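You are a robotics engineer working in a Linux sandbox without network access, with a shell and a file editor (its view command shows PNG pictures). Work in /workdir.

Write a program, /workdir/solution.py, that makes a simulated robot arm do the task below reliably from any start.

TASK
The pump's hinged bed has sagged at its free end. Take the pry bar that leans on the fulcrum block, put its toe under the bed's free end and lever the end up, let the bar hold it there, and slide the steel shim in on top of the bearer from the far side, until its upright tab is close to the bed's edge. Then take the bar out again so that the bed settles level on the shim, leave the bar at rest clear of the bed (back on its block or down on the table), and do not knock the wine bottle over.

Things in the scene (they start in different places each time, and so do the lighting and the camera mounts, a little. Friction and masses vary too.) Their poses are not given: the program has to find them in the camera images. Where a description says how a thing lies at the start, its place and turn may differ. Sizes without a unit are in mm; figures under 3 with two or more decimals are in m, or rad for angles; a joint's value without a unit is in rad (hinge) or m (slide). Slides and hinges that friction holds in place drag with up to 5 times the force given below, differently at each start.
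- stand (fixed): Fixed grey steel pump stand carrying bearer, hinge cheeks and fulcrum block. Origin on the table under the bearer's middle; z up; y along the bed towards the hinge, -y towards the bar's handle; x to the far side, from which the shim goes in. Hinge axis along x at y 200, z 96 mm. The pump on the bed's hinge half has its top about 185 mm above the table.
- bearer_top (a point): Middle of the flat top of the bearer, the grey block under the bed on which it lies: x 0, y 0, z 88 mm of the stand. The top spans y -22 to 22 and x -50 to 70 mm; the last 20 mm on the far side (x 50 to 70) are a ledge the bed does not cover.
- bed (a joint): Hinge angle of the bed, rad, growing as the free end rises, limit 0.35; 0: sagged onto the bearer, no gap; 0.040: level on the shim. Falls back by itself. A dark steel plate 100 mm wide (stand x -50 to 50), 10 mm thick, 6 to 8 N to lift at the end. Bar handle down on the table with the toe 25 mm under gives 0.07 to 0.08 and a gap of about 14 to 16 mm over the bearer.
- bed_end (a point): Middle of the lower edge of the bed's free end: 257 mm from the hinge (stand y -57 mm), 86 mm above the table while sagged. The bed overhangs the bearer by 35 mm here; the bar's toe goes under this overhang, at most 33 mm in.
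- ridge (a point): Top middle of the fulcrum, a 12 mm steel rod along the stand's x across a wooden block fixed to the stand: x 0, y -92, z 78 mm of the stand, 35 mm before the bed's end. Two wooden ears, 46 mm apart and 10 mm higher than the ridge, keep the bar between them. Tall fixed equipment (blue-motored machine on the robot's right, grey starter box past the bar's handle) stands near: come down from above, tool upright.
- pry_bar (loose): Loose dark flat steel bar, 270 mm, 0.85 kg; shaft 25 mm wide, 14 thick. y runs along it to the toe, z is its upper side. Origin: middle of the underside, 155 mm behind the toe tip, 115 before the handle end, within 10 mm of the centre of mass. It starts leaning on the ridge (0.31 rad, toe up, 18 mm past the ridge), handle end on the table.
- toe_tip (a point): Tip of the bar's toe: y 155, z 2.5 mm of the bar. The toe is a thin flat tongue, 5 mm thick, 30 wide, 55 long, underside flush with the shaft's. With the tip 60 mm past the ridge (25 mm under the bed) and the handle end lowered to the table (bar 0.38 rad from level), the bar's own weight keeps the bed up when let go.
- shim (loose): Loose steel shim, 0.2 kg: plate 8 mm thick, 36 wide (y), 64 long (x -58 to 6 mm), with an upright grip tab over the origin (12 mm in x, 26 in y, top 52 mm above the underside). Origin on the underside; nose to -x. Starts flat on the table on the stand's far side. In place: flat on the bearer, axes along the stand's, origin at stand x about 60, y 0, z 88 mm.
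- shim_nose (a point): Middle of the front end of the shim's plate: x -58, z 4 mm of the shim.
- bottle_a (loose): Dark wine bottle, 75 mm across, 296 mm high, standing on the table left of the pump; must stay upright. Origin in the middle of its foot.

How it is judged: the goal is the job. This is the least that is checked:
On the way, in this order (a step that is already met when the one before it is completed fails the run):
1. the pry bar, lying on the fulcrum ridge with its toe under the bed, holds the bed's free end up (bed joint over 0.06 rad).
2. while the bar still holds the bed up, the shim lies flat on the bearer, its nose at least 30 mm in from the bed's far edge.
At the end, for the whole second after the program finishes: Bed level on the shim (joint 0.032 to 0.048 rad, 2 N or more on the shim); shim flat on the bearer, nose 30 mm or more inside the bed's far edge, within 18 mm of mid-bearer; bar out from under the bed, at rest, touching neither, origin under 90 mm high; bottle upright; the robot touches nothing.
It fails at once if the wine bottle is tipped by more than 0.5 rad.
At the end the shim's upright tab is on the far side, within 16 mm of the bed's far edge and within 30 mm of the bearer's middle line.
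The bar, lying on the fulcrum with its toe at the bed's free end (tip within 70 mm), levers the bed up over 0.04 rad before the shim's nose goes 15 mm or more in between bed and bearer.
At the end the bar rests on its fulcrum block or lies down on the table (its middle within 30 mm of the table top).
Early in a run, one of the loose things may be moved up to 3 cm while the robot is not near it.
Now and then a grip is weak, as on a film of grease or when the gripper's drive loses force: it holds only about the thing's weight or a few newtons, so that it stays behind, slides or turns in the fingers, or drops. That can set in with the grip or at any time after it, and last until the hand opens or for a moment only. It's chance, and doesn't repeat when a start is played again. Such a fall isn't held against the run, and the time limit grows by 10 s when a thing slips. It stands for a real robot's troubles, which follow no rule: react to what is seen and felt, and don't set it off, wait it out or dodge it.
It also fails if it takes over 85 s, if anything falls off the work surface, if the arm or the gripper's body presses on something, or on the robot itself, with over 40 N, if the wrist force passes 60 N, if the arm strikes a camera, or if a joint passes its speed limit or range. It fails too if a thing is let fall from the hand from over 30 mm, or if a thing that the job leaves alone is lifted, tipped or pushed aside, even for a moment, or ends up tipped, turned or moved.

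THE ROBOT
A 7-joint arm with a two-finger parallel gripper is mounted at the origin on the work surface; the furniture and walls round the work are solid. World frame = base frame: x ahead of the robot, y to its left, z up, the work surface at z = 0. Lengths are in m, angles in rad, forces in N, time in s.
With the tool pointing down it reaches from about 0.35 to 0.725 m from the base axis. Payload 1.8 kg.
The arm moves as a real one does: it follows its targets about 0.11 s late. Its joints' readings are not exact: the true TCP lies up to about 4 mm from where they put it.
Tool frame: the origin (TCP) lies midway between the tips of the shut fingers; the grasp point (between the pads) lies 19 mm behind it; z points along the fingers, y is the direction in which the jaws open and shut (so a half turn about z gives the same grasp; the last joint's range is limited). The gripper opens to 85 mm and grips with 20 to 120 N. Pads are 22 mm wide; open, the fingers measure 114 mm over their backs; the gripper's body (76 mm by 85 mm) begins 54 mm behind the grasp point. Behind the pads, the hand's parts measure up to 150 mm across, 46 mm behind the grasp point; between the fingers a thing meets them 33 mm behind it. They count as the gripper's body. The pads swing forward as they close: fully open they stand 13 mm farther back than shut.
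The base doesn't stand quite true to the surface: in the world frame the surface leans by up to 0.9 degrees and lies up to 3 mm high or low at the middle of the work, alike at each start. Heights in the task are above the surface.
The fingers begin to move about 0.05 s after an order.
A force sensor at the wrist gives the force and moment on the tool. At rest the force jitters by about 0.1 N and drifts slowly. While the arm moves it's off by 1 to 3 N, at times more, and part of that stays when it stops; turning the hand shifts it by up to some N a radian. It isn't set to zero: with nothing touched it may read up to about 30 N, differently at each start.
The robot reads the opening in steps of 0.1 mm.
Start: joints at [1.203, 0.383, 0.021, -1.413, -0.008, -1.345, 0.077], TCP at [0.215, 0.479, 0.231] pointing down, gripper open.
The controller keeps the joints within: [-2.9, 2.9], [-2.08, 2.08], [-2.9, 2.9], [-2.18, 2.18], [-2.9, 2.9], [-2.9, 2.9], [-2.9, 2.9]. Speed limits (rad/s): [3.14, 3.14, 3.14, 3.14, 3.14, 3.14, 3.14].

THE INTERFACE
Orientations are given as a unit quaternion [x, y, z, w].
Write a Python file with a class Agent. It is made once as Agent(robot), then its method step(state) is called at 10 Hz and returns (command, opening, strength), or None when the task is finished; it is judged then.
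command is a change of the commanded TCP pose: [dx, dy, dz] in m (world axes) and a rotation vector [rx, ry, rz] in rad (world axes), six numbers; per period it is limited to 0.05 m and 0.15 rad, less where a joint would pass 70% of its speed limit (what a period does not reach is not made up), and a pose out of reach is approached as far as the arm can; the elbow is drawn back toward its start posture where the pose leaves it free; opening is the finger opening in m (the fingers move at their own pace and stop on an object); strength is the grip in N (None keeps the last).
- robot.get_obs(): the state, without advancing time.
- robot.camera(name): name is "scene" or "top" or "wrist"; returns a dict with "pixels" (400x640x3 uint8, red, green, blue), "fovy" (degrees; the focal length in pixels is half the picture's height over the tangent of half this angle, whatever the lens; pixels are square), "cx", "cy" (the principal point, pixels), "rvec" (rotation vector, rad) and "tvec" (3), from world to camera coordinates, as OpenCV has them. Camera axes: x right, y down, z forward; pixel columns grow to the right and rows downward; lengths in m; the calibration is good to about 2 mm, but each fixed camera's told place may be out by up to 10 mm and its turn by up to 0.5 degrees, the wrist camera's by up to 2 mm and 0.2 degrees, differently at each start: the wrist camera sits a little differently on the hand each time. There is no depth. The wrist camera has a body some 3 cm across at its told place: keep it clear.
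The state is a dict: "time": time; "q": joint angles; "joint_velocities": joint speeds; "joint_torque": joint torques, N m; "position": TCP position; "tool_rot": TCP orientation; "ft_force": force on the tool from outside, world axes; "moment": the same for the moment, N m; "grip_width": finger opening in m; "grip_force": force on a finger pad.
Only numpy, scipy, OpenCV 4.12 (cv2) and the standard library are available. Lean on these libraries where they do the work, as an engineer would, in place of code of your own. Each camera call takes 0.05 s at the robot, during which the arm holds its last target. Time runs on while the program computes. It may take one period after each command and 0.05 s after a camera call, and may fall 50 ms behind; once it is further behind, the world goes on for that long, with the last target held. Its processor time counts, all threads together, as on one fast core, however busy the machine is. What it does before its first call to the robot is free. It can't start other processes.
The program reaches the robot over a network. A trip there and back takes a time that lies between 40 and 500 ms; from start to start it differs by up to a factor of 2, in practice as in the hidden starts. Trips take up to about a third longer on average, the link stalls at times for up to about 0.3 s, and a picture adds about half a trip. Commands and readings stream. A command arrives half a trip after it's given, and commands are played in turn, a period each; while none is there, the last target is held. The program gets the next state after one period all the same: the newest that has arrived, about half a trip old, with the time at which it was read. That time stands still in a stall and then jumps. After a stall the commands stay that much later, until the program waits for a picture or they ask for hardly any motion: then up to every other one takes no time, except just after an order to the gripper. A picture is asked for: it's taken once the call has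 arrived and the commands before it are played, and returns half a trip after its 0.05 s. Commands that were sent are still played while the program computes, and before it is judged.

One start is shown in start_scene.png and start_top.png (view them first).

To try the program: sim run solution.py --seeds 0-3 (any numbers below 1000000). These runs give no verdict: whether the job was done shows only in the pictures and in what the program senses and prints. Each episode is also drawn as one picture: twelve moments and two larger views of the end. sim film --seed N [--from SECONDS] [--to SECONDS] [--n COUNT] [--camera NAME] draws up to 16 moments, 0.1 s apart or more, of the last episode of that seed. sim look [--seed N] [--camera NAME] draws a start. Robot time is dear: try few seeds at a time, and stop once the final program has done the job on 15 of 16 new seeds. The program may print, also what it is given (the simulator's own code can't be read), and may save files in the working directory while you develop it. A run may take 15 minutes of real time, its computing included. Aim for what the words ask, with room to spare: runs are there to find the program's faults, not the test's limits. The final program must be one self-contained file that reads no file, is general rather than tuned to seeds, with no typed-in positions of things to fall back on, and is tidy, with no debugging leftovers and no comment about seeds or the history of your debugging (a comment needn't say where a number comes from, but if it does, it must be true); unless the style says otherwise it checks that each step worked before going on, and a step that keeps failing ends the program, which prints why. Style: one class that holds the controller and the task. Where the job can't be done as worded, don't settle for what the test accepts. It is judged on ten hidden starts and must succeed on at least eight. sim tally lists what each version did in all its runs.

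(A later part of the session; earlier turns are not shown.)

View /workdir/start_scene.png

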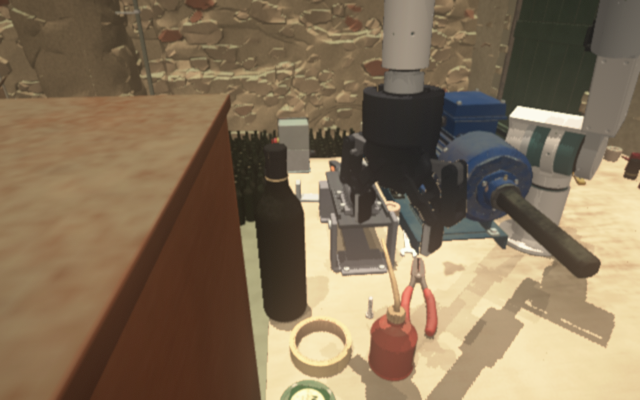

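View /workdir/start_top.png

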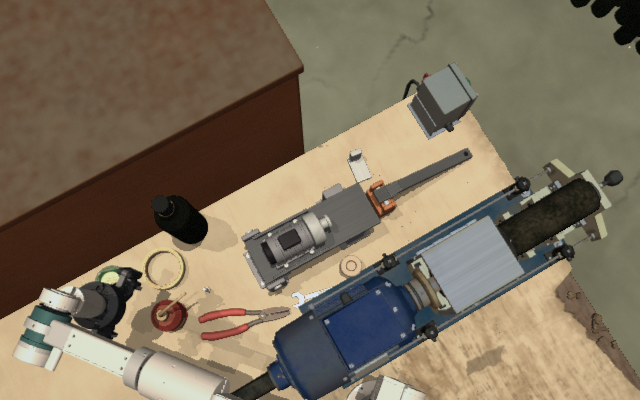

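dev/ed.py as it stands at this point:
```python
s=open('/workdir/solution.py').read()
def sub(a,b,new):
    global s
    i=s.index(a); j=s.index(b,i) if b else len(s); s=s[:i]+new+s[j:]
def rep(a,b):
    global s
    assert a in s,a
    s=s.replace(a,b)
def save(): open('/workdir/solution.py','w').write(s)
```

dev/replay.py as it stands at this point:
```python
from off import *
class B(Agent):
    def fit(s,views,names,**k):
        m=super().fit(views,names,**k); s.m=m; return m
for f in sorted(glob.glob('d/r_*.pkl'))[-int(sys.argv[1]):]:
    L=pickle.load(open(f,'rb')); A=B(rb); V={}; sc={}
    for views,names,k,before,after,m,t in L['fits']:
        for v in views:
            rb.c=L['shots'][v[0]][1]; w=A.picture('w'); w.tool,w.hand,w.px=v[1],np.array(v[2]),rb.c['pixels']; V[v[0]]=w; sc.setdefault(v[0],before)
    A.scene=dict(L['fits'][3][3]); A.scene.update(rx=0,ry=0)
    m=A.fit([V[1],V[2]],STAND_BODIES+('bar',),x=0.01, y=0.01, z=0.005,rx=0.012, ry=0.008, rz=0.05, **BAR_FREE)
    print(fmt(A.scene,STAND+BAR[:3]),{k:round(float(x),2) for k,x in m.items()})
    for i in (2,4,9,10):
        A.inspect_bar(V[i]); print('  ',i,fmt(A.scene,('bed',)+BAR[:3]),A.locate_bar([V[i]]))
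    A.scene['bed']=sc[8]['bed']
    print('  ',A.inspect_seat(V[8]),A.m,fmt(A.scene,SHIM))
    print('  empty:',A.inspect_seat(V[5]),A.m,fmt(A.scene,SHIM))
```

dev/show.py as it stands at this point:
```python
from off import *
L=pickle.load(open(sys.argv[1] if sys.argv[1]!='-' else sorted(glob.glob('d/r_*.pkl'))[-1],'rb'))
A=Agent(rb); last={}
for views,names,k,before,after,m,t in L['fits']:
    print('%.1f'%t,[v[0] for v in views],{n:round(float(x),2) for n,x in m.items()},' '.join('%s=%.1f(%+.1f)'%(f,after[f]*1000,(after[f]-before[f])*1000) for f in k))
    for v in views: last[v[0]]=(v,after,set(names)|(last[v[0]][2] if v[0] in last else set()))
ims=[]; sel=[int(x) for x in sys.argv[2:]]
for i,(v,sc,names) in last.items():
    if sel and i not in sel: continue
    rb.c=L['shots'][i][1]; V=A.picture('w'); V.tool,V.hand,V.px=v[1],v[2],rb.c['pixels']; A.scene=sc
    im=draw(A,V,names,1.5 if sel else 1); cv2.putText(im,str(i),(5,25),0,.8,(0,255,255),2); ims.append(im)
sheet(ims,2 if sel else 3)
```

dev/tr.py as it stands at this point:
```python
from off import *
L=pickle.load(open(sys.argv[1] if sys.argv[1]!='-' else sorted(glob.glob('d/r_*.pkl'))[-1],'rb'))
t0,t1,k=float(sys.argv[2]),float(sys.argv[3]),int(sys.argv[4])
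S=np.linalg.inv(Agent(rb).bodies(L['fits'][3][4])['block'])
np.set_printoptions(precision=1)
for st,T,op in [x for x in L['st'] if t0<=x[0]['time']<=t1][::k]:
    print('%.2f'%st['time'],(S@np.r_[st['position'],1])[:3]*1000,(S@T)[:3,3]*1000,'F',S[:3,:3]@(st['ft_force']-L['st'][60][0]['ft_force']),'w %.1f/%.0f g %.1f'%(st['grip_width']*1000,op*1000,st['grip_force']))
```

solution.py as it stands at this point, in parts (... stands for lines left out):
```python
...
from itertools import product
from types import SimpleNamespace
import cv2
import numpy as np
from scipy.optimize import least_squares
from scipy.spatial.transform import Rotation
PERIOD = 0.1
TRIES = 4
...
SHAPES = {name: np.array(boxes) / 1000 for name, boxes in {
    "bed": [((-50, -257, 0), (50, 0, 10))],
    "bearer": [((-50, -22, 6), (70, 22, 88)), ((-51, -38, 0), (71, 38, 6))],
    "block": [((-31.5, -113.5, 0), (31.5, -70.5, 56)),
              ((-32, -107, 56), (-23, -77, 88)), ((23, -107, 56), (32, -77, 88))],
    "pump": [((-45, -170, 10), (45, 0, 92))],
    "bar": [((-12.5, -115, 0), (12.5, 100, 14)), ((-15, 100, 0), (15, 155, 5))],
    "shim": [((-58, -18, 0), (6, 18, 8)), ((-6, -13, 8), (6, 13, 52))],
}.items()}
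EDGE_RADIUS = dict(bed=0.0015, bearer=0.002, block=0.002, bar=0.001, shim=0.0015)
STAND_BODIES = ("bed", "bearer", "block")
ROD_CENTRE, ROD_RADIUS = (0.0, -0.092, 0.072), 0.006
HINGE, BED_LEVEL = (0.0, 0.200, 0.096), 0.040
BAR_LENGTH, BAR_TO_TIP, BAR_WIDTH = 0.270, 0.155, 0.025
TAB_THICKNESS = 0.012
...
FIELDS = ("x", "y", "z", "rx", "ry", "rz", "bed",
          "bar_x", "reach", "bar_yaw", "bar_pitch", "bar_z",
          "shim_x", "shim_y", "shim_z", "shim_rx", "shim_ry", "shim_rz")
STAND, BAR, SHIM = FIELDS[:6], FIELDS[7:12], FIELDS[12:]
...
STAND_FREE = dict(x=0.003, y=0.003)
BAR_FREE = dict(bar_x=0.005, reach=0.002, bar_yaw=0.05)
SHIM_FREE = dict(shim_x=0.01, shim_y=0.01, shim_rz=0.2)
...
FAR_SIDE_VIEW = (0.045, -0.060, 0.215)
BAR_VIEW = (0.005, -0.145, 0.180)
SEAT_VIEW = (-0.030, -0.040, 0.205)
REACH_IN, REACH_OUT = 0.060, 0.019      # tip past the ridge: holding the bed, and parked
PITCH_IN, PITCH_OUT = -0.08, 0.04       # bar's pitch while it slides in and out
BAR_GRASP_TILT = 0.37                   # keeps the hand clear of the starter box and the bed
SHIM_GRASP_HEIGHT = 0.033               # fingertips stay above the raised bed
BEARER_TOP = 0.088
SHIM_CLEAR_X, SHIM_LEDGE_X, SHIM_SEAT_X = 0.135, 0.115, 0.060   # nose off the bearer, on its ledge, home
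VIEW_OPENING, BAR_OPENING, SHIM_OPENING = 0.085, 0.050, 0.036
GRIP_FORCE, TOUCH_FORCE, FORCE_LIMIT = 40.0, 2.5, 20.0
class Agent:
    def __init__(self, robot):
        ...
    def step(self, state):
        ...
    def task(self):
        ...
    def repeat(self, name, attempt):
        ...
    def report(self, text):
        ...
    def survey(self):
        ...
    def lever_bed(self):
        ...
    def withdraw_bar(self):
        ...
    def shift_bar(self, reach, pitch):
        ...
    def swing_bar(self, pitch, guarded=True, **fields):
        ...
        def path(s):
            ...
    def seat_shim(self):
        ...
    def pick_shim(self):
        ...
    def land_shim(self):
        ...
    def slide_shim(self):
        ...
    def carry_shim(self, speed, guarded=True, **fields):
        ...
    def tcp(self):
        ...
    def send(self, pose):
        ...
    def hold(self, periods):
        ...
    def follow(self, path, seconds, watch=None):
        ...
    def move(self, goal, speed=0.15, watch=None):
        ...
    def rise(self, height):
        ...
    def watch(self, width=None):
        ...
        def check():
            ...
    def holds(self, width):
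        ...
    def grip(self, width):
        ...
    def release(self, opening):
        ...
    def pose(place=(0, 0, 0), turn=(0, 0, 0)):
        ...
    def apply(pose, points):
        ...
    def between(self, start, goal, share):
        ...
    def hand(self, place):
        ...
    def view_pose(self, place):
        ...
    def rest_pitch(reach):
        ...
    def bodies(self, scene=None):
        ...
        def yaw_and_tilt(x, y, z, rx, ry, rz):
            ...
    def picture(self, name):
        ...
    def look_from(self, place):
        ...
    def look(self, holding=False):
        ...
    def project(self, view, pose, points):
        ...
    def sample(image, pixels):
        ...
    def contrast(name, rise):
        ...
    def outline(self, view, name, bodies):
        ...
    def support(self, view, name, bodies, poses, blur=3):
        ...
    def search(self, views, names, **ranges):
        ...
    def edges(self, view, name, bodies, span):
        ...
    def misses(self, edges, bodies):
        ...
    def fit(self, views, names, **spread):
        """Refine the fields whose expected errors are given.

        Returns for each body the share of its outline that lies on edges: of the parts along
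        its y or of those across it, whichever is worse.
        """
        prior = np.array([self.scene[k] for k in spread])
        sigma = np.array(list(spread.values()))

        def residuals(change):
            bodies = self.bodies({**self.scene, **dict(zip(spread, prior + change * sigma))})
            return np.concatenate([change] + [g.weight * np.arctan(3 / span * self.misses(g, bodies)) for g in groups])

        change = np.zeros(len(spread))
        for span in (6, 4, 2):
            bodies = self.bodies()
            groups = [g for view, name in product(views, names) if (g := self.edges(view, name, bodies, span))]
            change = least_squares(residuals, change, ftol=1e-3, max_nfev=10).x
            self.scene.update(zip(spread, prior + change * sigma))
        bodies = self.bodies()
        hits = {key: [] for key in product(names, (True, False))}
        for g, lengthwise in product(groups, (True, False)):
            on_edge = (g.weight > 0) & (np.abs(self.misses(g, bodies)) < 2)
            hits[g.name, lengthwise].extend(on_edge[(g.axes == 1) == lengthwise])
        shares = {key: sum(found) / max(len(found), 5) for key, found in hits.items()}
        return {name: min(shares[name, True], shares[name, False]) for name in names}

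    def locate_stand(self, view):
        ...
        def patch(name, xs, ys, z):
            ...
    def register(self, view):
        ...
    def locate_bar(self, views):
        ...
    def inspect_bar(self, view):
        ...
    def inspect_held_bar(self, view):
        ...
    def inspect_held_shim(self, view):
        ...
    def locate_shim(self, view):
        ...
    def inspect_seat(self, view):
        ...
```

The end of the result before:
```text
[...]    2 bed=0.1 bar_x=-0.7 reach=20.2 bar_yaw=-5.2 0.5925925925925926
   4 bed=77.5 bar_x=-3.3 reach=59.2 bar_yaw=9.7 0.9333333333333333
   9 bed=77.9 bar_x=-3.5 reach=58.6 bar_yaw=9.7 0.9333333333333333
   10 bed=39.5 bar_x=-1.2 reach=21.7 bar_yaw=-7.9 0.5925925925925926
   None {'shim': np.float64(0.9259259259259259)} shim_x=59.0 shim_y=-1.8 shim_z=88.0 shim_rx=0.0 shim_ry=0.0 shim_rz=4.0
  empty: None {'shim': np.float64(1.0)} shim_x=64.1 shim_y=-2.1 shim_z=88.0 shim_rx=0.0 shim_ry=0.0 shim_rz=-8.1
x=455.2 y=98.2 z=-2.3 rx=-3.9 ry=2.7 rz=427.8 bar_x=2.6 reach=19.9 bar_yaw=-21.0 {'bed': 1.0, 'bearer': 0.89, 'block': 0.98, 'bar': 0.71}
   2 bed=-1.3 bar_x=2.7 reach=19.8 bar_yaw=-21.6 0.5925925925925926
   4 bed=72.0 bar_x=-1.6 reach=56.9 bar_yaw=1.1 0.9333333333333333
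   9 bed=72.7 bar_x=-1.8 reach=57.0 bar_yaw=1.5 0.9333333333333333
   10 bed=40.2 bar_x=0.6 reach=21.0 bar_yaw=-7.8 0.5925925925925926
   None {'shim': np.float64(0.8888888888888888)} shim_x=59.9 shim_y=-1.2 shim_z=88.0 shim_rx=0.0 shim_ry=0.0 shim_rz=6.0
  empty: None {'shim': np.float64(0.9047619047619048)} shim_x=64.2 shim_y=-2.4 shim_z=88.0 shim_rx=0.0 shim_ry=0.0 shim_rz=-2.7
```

```bash
cd /workdir; python3 - <<'E'
import sys; sys.path.insert(0,'dev')
from ed import *
rep("for span in (6, 4, 2):","for span in (7, 5, 3, 2):")
rep("ftol=1e-3, max_nfev=10","ftol=1e-4, max_nfev=12")
rep("np.arctan(3 / span * self","np.arctan(2 / span * self")
save()
E
python3 dev/replay.py 4 | grep -v empty
cat > dev/inj.py <<'E'

Logged=Agent
class Agent(Logged):
    left=0; done=()
    def step(s,st):
        out=super().step(st)
        if out is None: return out
        if s.opening==0 and st['grip_force']>10 and st['grip_width']>.005:
            p=(np.linalg.inv(s.bodies()['block'])@s.target)[:3,3]*1000; w=st['grip_width']; sc=s.scene
            for i,(c,n) in enumerate(INJ):
                if i not in s.done and eval(c): s.done+=(i,); s.left=n; s.w=w; print('inject',c,st['time'])
        if s.left: s.left-=1; return out[0],s.w+.006,out[2]
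        return out
E
cat > dev/inj.sh <<'E'
cd /workdir; (cat solution.py dev/log.py; echo "INJ=$2"; cat dev/inj.py) > dev/inj_$1.py; sim run dev/inj_$1.py --seeds $1 > d/inj_$1.txt
E
sh dev/inj.sh 6 '[("w>.02 and sc[\"reach\"]>.04",4)]' &
sh dev/inj.sh 7 '[("w<.02 and p[2]>120",4)]' &
sh dev/inj.sh 8 '[("w<.02 and p[2]>100 and p[0]<92",4)]' &
wait; cat d/inj_*.txt
```

```text
x=427.6 y=78.9 z=-3.6 rx=-10.6 ry=4.5 rz=427.6 bar_x=2.0 reach=19.7 bar_yaw=-17.0 {'bed': 1.0, 'bearer': 0.6, 'block': 0.93, 'bar': 0.88}
   2 bed=-2.4 bar_x=2.3 reach=19.5 bar_yaw=-16.4 0.9259259259259259
   4 bed=70.9 bar_x=-2.2 reach=58.9 bar_yaw=0.8 0.9333333333333333
   9 bed=70.5 bar_x=-2.2 reach=58.8 bar_yaw=0.6 0.8666666666666667
   10 bed=37.1 bar_x=0.3 reach=21.2 bar_yaw=-9.9 0.8888888888888888
   None {'shim': np.float64(0.96)} shim_x=58.6 shim_y=-2.6 shim_z=88.0 shim_rx=0.0 shim_ry=0.0 shim_rz=2.4
x=400.6 y=149.5 z=-3.7 rx=-10.9 ry=2.3 rz=537.8 bar_x=-1.7 reach=19.6 bar_yaw=-16.3 {'bed': 1.0, 'bearer': 1.0, 'block': 0.96, 'bar': 0.93}
   2 bed=-0.3 bar_x=-1.5 reach=19.5 bar_yaw=-16.0 0.9259259259259259
   4 bed=83.0 bar_x=-2.0 reach=65.5 bar_yaw=1.4 0.8666666666666667
   9 bed=84.2 bar_x=-2.0 reach=65.6 bar_yaw=1.5 0.9333333333333333
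   10 bed=39.5 bar_x=0.4 reach=19.7 bar_yaw=-4.7 0.9259259259259259
   None {'shim': np.float64(1.0)} shim_x=59.2 shim_y=-1.4 shim_z=88.0 shim_rx=0.0 shim_ry=0.0 shim_rz=3.6
x=398.0 y=145.8 z=-2.0 rx=-9.7 ry=4.6 rz=582.8 bar_x=-0.9 reach=19.7 bar_yaw=-5.6 {'bed': 0.89, 'bearer': 0.98, 'block': 0.95, 'bar': 0.88}
   2 bed=-2.8 bar_x=-0.7 reach=19.6 bar_yaw=-5.0 0.8888888888888888
   4 bed=74.6 bar_x=-3.3 reach=61.6 bar_yaw=9.0 0.8666666666666667
   9 bed=75.0 bar_x=-3.3 reach=61.6 bar_yaw=8.7 0.9333333333333333
   10 bed=36.3 bar_x=-1.2 reach=21.8 bar_yaw=-7.8 0.8888888888888888
   None {'shim': np.float64(1.0)} shim_x=58.9 shim_y=-2.3 shim_z=88.0 shim_rx=0.0 shim_ry=0.0 shim_rz=2.4
x=455.2 y=98.0 z=-2.2 rx=-8.6 ry=3.2 rz=428.3 bar_x=2.6 reach=19.5 bar_yaw=-21.1 {'bed': 1.0, 'bearer': 1.0, 'block': 0.98, 'bar': 0.88}
   2 bed=-2.5 bar_x=2.7 reach=19.5 bar_yaw=-21.5 0.8888888888888888
   4 bed=71.2 bar_x=-1.6 reach=58.3 bar_yaw=0.9 0.8666666666666667
   9 bed=71.8 bar_x=-1.8 reach=58.4 bar_yaw=1.3 0.8666666666666667
   10 bed=38.7 bar_x=0.6 reach=20.9 bar_yaw=-7.5 0.8888888888888888
   None {'shim': np.float64(0.8888888888888888)} shim_x=59.9 shim_y=-1.4 shim_z=88.0 shim_rx=0.0 shim_ry=0.0 shim_rz=4.8
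seed 6: ran (58.53 s, 0.48 s of it while the program computed)
  peaks (forces smoothed over 0.04 s; joint_speed as a share of its limit): {'wrist_N': 10.23, 'joint_speed': 0.5}
  printed:
    /workdir/d/r_1799219140950.pkl
    inject w>.02 and sc["reach"]>.04 12.9083
     16.0 s  lever the bed up: it slipped from the fingers
     27.3 s  lever the bed up: ok
     45.2 s  seat the shim: ok
     57.2 s  take the bar out: ok
     57.2 s  job done
seed 6 drawn, picture: /workdir/pics/film_23_6.png
1 run
seed 7: ran (57.87 s, 0.72 s of it while the program computed)
  peaks (forces smoothed over 0.04 s; joint_speed as a share of its limit): {'wrist_N': 8.59, 'joint_speed': 0.49}
  printed:
    /workdir/d/r_1799219141956.pkl
     18.9 s  lever the bed up: ok
    inject w<.02 and p[2]>120 27.6833
     31.1 s  seat the shim: it slipped from the fingers
     39.6 s  seat the shim: the shim is not where it was seen
     48.1 s  seat the shim: the shim is not where it was seen
     56.5 s  seat the shim: the shim is not where it was seen
    Stopped at 56.5 s: could not seat the shim: the shim is not where it was seen
seed 7 drawn, picture: /workdir/pics/film_25_7.png
1 run
seed 8: ran (55.16 s, 0.57 s of it while the program computed)
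  peaks (forces smoothed over 0.04 s; joint_speed as a share of its limit): {'wrist_N': 9.91, 'joint_speed': 0.53}
  printed:
    /workdir/d/r_1799219141272.pkl
     18.5 s  lever the bed up: ok
    inject w<.02 and p[2]>100 and p[0]<92 32.0417
     35.2 s  seat the shim: it slipped from the fingers
     41.7 s  seat the shim: ok
     53.8 s  take the bar out: ok
     53.8 s  job done
seed 8 drawn, picture: /workdir/pics/film_24_8.png
1 run
```

```bash
cd /workdir; python3 dev/show.py d/r_1799219141272.pkl | tail -14; python3 dev/show.py d/r_1799219140950.pkl | sed -n 8,16p; python3 dev/show.py d/r_1799219141956.pkl 7 8 9 10 | tail -22
```

View /workdir/d/x.png

```text
20.1 [5] {'shim': 0.99} shim_x=115.8(+1.1) shim_y=-101.0(-0.4) shim_rz=-155.1(+19.4)
21.8 [6] {'shim': 1.0} shim_x=115.7(-0.1) shim_y=-99.5(+1.5) shim_rz=-132.5(+22.6)
28.4 [7] {'bed': 0.8} x=400.2(+0.1) y=124.4(-1.4)
28.4 [7] {'shim': 0.95} shim_x=135.5(+0.5) shim_y=2.3(+2.3) shim_z=97.7(+4.7) shim_rx=-20.5(-20.5) shim_rz=-2.2(-2.2)
35.2 [8] {'bed': 0.72, 'bearer': 0.2, 'block': 0.88} x=400.6(-1.1) y=126.0(+0.1)
35.2 [8] {'shim': 0.98} shim_x=77.8(-0.2) shim_y=-1.9(+0.1) shim_rz=1.9(+1.9)
41.7 [9] {'bed': 0.75, 'bearer': 0.2, 'block': 0.93} x=400.5(-0.1) y=126.1(+0.1)
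41.7 [9] {'shim': 1.0} shim_x=63.0(+1.0) shim_y=-1.6(-1.6) shim_rz=1.5(+1.5)
43.4 [10] {'bed': 1.0, 'bearer': 1.0, 'block': 0.97} x=399.6(+0.5) y=126.6(-1.0)
43.4 [10] {'bar': 0.93} bar_x=-2.5(+0.5) reach=60.9(-1.1) bar_yaw=5.1(-9.9)
43.4 [10] {'bed': 1.0} bed=75.0(-5.0) x=399.5(-0.1) y=126.8(+0.2)
53.8 [11] {'bed': 1.0, 'bearer': 1.0, 'block': 0.99} x=399.6(+0.2) y=126.3(+1.0)
53.8 [11] {'bar': 0.93} bar_x=-0.1(-0.1) reach=18.7(+0.7) bar_yaw=-7.1(-7.1)
53.8 [11] {'bed': 1.0} bed=38.3(+8.3) x=399.6(-0.0) y=126.6(+0.3)
12.1 [3] {'bar': 0.2} bar_x=4.8(+1.0) bar_yaw=-25.3(-14.9) bar_pitch=-354.3(+21.0)
16.0 [4] {'bed': 1.0, 'bearer': 1.0, 'block': 0.95} x=415.3(+0.0) y=89.6(-0.0)
16.0 [4] {'bar': 0.92} bar_x=1.1(+1.1) reach=36.6(-1.4) bar_yaw=-3.0(-3.0)
16.0 [4] {'bed': 1.0} bed=-0.8(-0.8) x=415.3(-0.1) y=89.7(+0.1)
21.6 [5] {'bar': 0.2} bar_x=0.2(+1.1) bar_yaw=-21.4(-18.4) bar_pitch=-362.4(+16.8)
27.3 [6] {'bed': 1.0, 'bearer': 1.0, 'block': 0.94} x=415.3(+0.0) y=89.6(-0.1)
27.3 [6] {'bar': 0.93} bar_x=-2.0(+1.0) reach=59.2(-0.8) bar_yaw=1.4(-13.6)
27.3 [6] {'bed': 1.0} bed=70.2(+0.2) x=415.3(-0.0) y=89.7(+0.2)
28.8 [7] {'bed': 0.82, 'bearer': 0.86, 'block': 0.95} x=415.8(+0.6) y=88.7(+0.4)
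18.9 [4] {'bar': 0.93} bar_x=-3.3(-0.3) reach=59.2(+1.2) bar_yaw=17.4(+2.4)
18.9 [4] {'bed': 0.94} bed=76.9(+6.9) x=451.2(-0.1) y=71.9(+0.3)
20.4 [5] {'bed': 0.85, 'bearer': 0.84, 'block': 0.95} x=452.1(-0.7) y=70.9(+0.5)
20.4 [5] {'shim': 1.0} shim_x=139.0(+0.4) shim_y=-102.6(-1.1) shim_rz=-139.5(+35.1)
22.3 [6] {'shim': 1.0} shim_x=138.3(-0.8) shim_y=-101.2(+1.4) shim_rz=-127.7(+11.8)
31.1 [7] {'bed': 0.88, 'bearer': 0.6, 'block': 0.94} x=452.4(+0.3) y=71.5(+0.6)
31.1 [7] {'shim': 0.11} shim_x=61.4(-0.6) shim_y=-1.6(+0.4) shim_rz=0.1(+0.1)
32.6 [8] {'bed': 0.88, 'bearer': 0.86, 'block': 0.95} x=452.0(-0.4) y=70.9(+0.9)
32.6 [8] {'shim': 0.8} shim_x=52.2(-1.8) shim_y=30.4(-0.6) shim_rz=1566.2(-4.6)
35.8 [9] {'shim': 0.0} shim_x=52.2(+0.0) shim_y=30.4(+0.0) shim_rz=1566.2(+0.0)
39.6 [10] {'bed': 0.81, 'bearer': 0.6, 'block': 0.88} x=452.5(+0.5) y=71.5(+0.6)
39.6 [10] {'shim': 0.11} shim_x=61.5(-0.5) shim_y=-1.7(+0.3) shim_rz=0.9(+0.9)
41.0 [11] {'bed': 0.85, 'bearer': 0.87, 'block': 0.95} x=452.2(-0.3) y=70.7(+0.8)
41.0 [11] {'shim': 0.95} shim_x=52.1(-1.9) shim_y=30.3(-0.7) shim_rz=1570.7(-0.1)
44.2 [12] {'shim': 0.0} shim_x=52.1(+0.0) shim_y=30.3(+0.0) shim_rz=1570.7(+0.0)
48.1 [13] {'bed': 0.81, 'bearer': 0.6, 'block': 0.88} x=452.5(+0.3) y=71.4(+0.7)
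48.1 [13] {'shim': 0.11} shim_x=61.5(-0.5) shim_y=-1.7(+0.3) shim_rz=0.2(+0.2)
49.5 [14] {'bed': 0.82, 'bearer': 0.87, 'block': 0.95} x=452.2(-0.3) y=70.7(+0.8)
49.5 [14] {'shim': 0.87} shim_x=52.2(-1.8) shim_y=30.4(-0.6) shim_rz=1566.9(-3.9)
52.6 [15] {'shim': 0.0} shim_x=52.2(+0.0) shim_y=30.4(+0.0) shim_rz=1566.9(+0.0)
56.5 [16] {'bed': 0.81, 'bearer': 0.6, 'block': 0.88} x=452.5(+0.3) y=71.5(+0.7)
56.5 [16] {'shim': 0.11} shim_x=61.5(-0.5) shim_y=-1.6(+0.4) shim_rz=0.3(+0.3)
```

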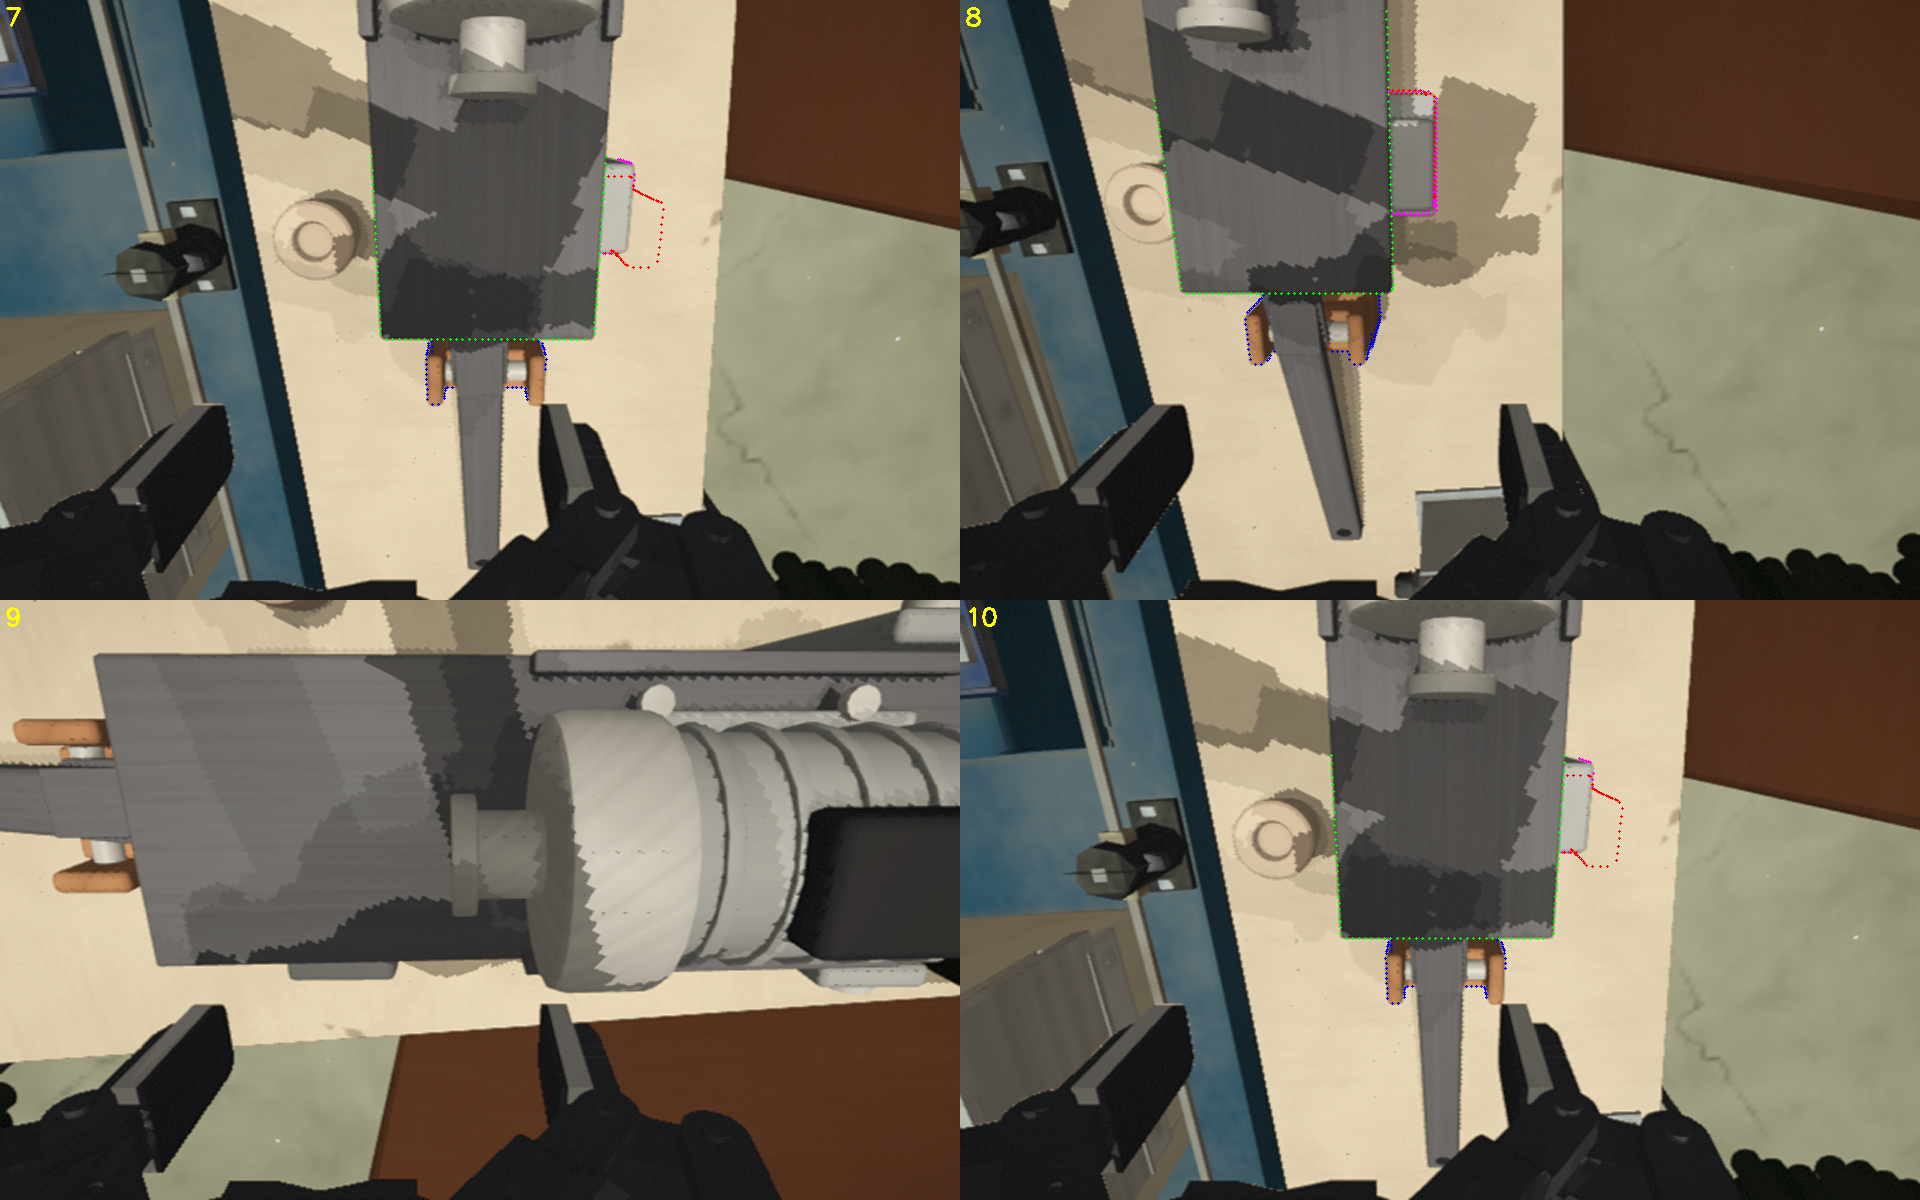

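```bash
cd /workdir; sim film --seed 7 --from 27.7 --to 29.2 --n 16 --camera wrist; python3 dev/tr.py d/r_1799219141956.pkl 24 29 2
```

```text
picture: /workdir/pics/part_0_7.png
24.08 [ 138.2 -101.5   34.1] [ 138.4 -101.5   33. ] F [ 0.8 -1.4 -1.5] w 36.0/0 g 0.0
24.28 [ 138.3 -101.6   33.3] [ 138.4 -101.5   33. ] F [ 0.9 -1.2 -1.1] w 23.9/0 g 0.0
24.48 [ 138.6 -101.5   33.5] [ 138.4 -101.5   34.9] F [ 0.8 -1.  -0.1] w 11.1/0 g 43.1
24.68 [ 138.6 -101.5   33.5] [ 138.4 -101.5   43.1] F [ 1.7 -1.2  0.1] w 11.1/0 g 43.1
24.88 [133.5 -99.5  35.3] [ 137.5 -101.5   45. ] F [ 0.2 -1.  -3.5] w 11.1/0 g 42.6
25.08 [ 137.1 -101.7   43.1] [ 135.1 -101.5   45. ] F [ 0.8 -1.5 -3.6] w 11.1/0 g 42.6
25.27 [ 137.6 -102.1   46.4] [135.1 -96.6  45. ] F [ 0.8 -1.1 -2.9] w 11.1/0 g 42.6
25.48 [ 135.  -100.6   45.7] [135.1 -83.8  45. ] F [ 1.  -1.9 -3.2] w 11.1/0 g 42.6
25.68 [134.7 -89.8  45.4] [135.1 -65.9  45. ] F [ 1.2 -1.5 -2.7] w 11.1/0 g 42.6
25.88 [135.1 -71.8  45.3] [135.1 -45.9  45. ] F [ 1.4 -0.5 -3.6] w 11.1/0 g 42.6
26.07 [135.2 -52.2  45.3] [135.1 -26.5  45. ] F [ 0.5 -1.3 -3.8] w 11.1/0 g 42.6
26.27 [135.2 -32.4  45.3] [135.1 -10.8  45. ] F [ 0.  -1.  -3.6] w 11.1/0 g 42.6
26.48 [135.2 -15.4  45.3] [135.1  -1.6  45. ] F [ 1.4 -0.4 -3.6] w 11.1/0 g 42.6
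26.68 [135.1  -3.9  45.3] [135.1  -0.3  46.4] F [ 0.7 -1.3 -2.9] w 11.1/0 g 42.6
26.88 [135.5   0.3  45.8] [135.1  -0.3  56.4] F [ 0.9 -1.1 -3.2] w 11.1/0 g 42.6
27.08 [132.4   0.5  51.5] [135.1  -0.3  72.7] F [ 0.2 -0.9 -3.6] w 11.1/0 g 42.6
27.28 [134.3  -0.3  67.5] [135.1  -0.3  91.8] F [ 1.1 -1.2 -3.7] w 11.1/0 g 42.6
27.48 [134.9  -0.3  86.5] [135.1  -0.3 110. ] F [ 0.2 -0.4 -3.1] w 11.1/0 g 42.6
27.68 [135.   -0.5 105.2] [135.1  -0.3 123.6] F [ 0.8 -1.3 -3.4] w 11.1/0 g 42.6
27.86 [135.   -1.1 119.4] [135.1  -0.3 129. ] F [ 0.8 -1.1 -0.7] w 16.9/0 g 0.0
28.07 [135.1  -1.1 128.3] [135.1  -0.3 129. ] F [ 0.5 -1.1 -1.2] w 17.1/0 g 0.0
28.28 [135.   -0.3 129.3] [135.1  -0.3 129. ] F [ 0.9 -0.8 -1.2] w 8.7/36 g 0.0
28.48 [135.2   0.3 129.4] [135.1  -0.3 129. ] F [ 0.7 -1.  -1.1] w 25.8/36 g 0.0
28.68 [135.1  -0.1 129.5] [135.1  -0.4 143.5] F [ 0.7 -0.9 -1.3] w 36.0/36 g 0.0
28.88 [134.7  -0.  135.5] [135.1  -0.5 165.8] F [ 0.4 -0.3 -1.8] w 36.0/36 g 0.0
```

View /workdir/pics/part_0_7.png

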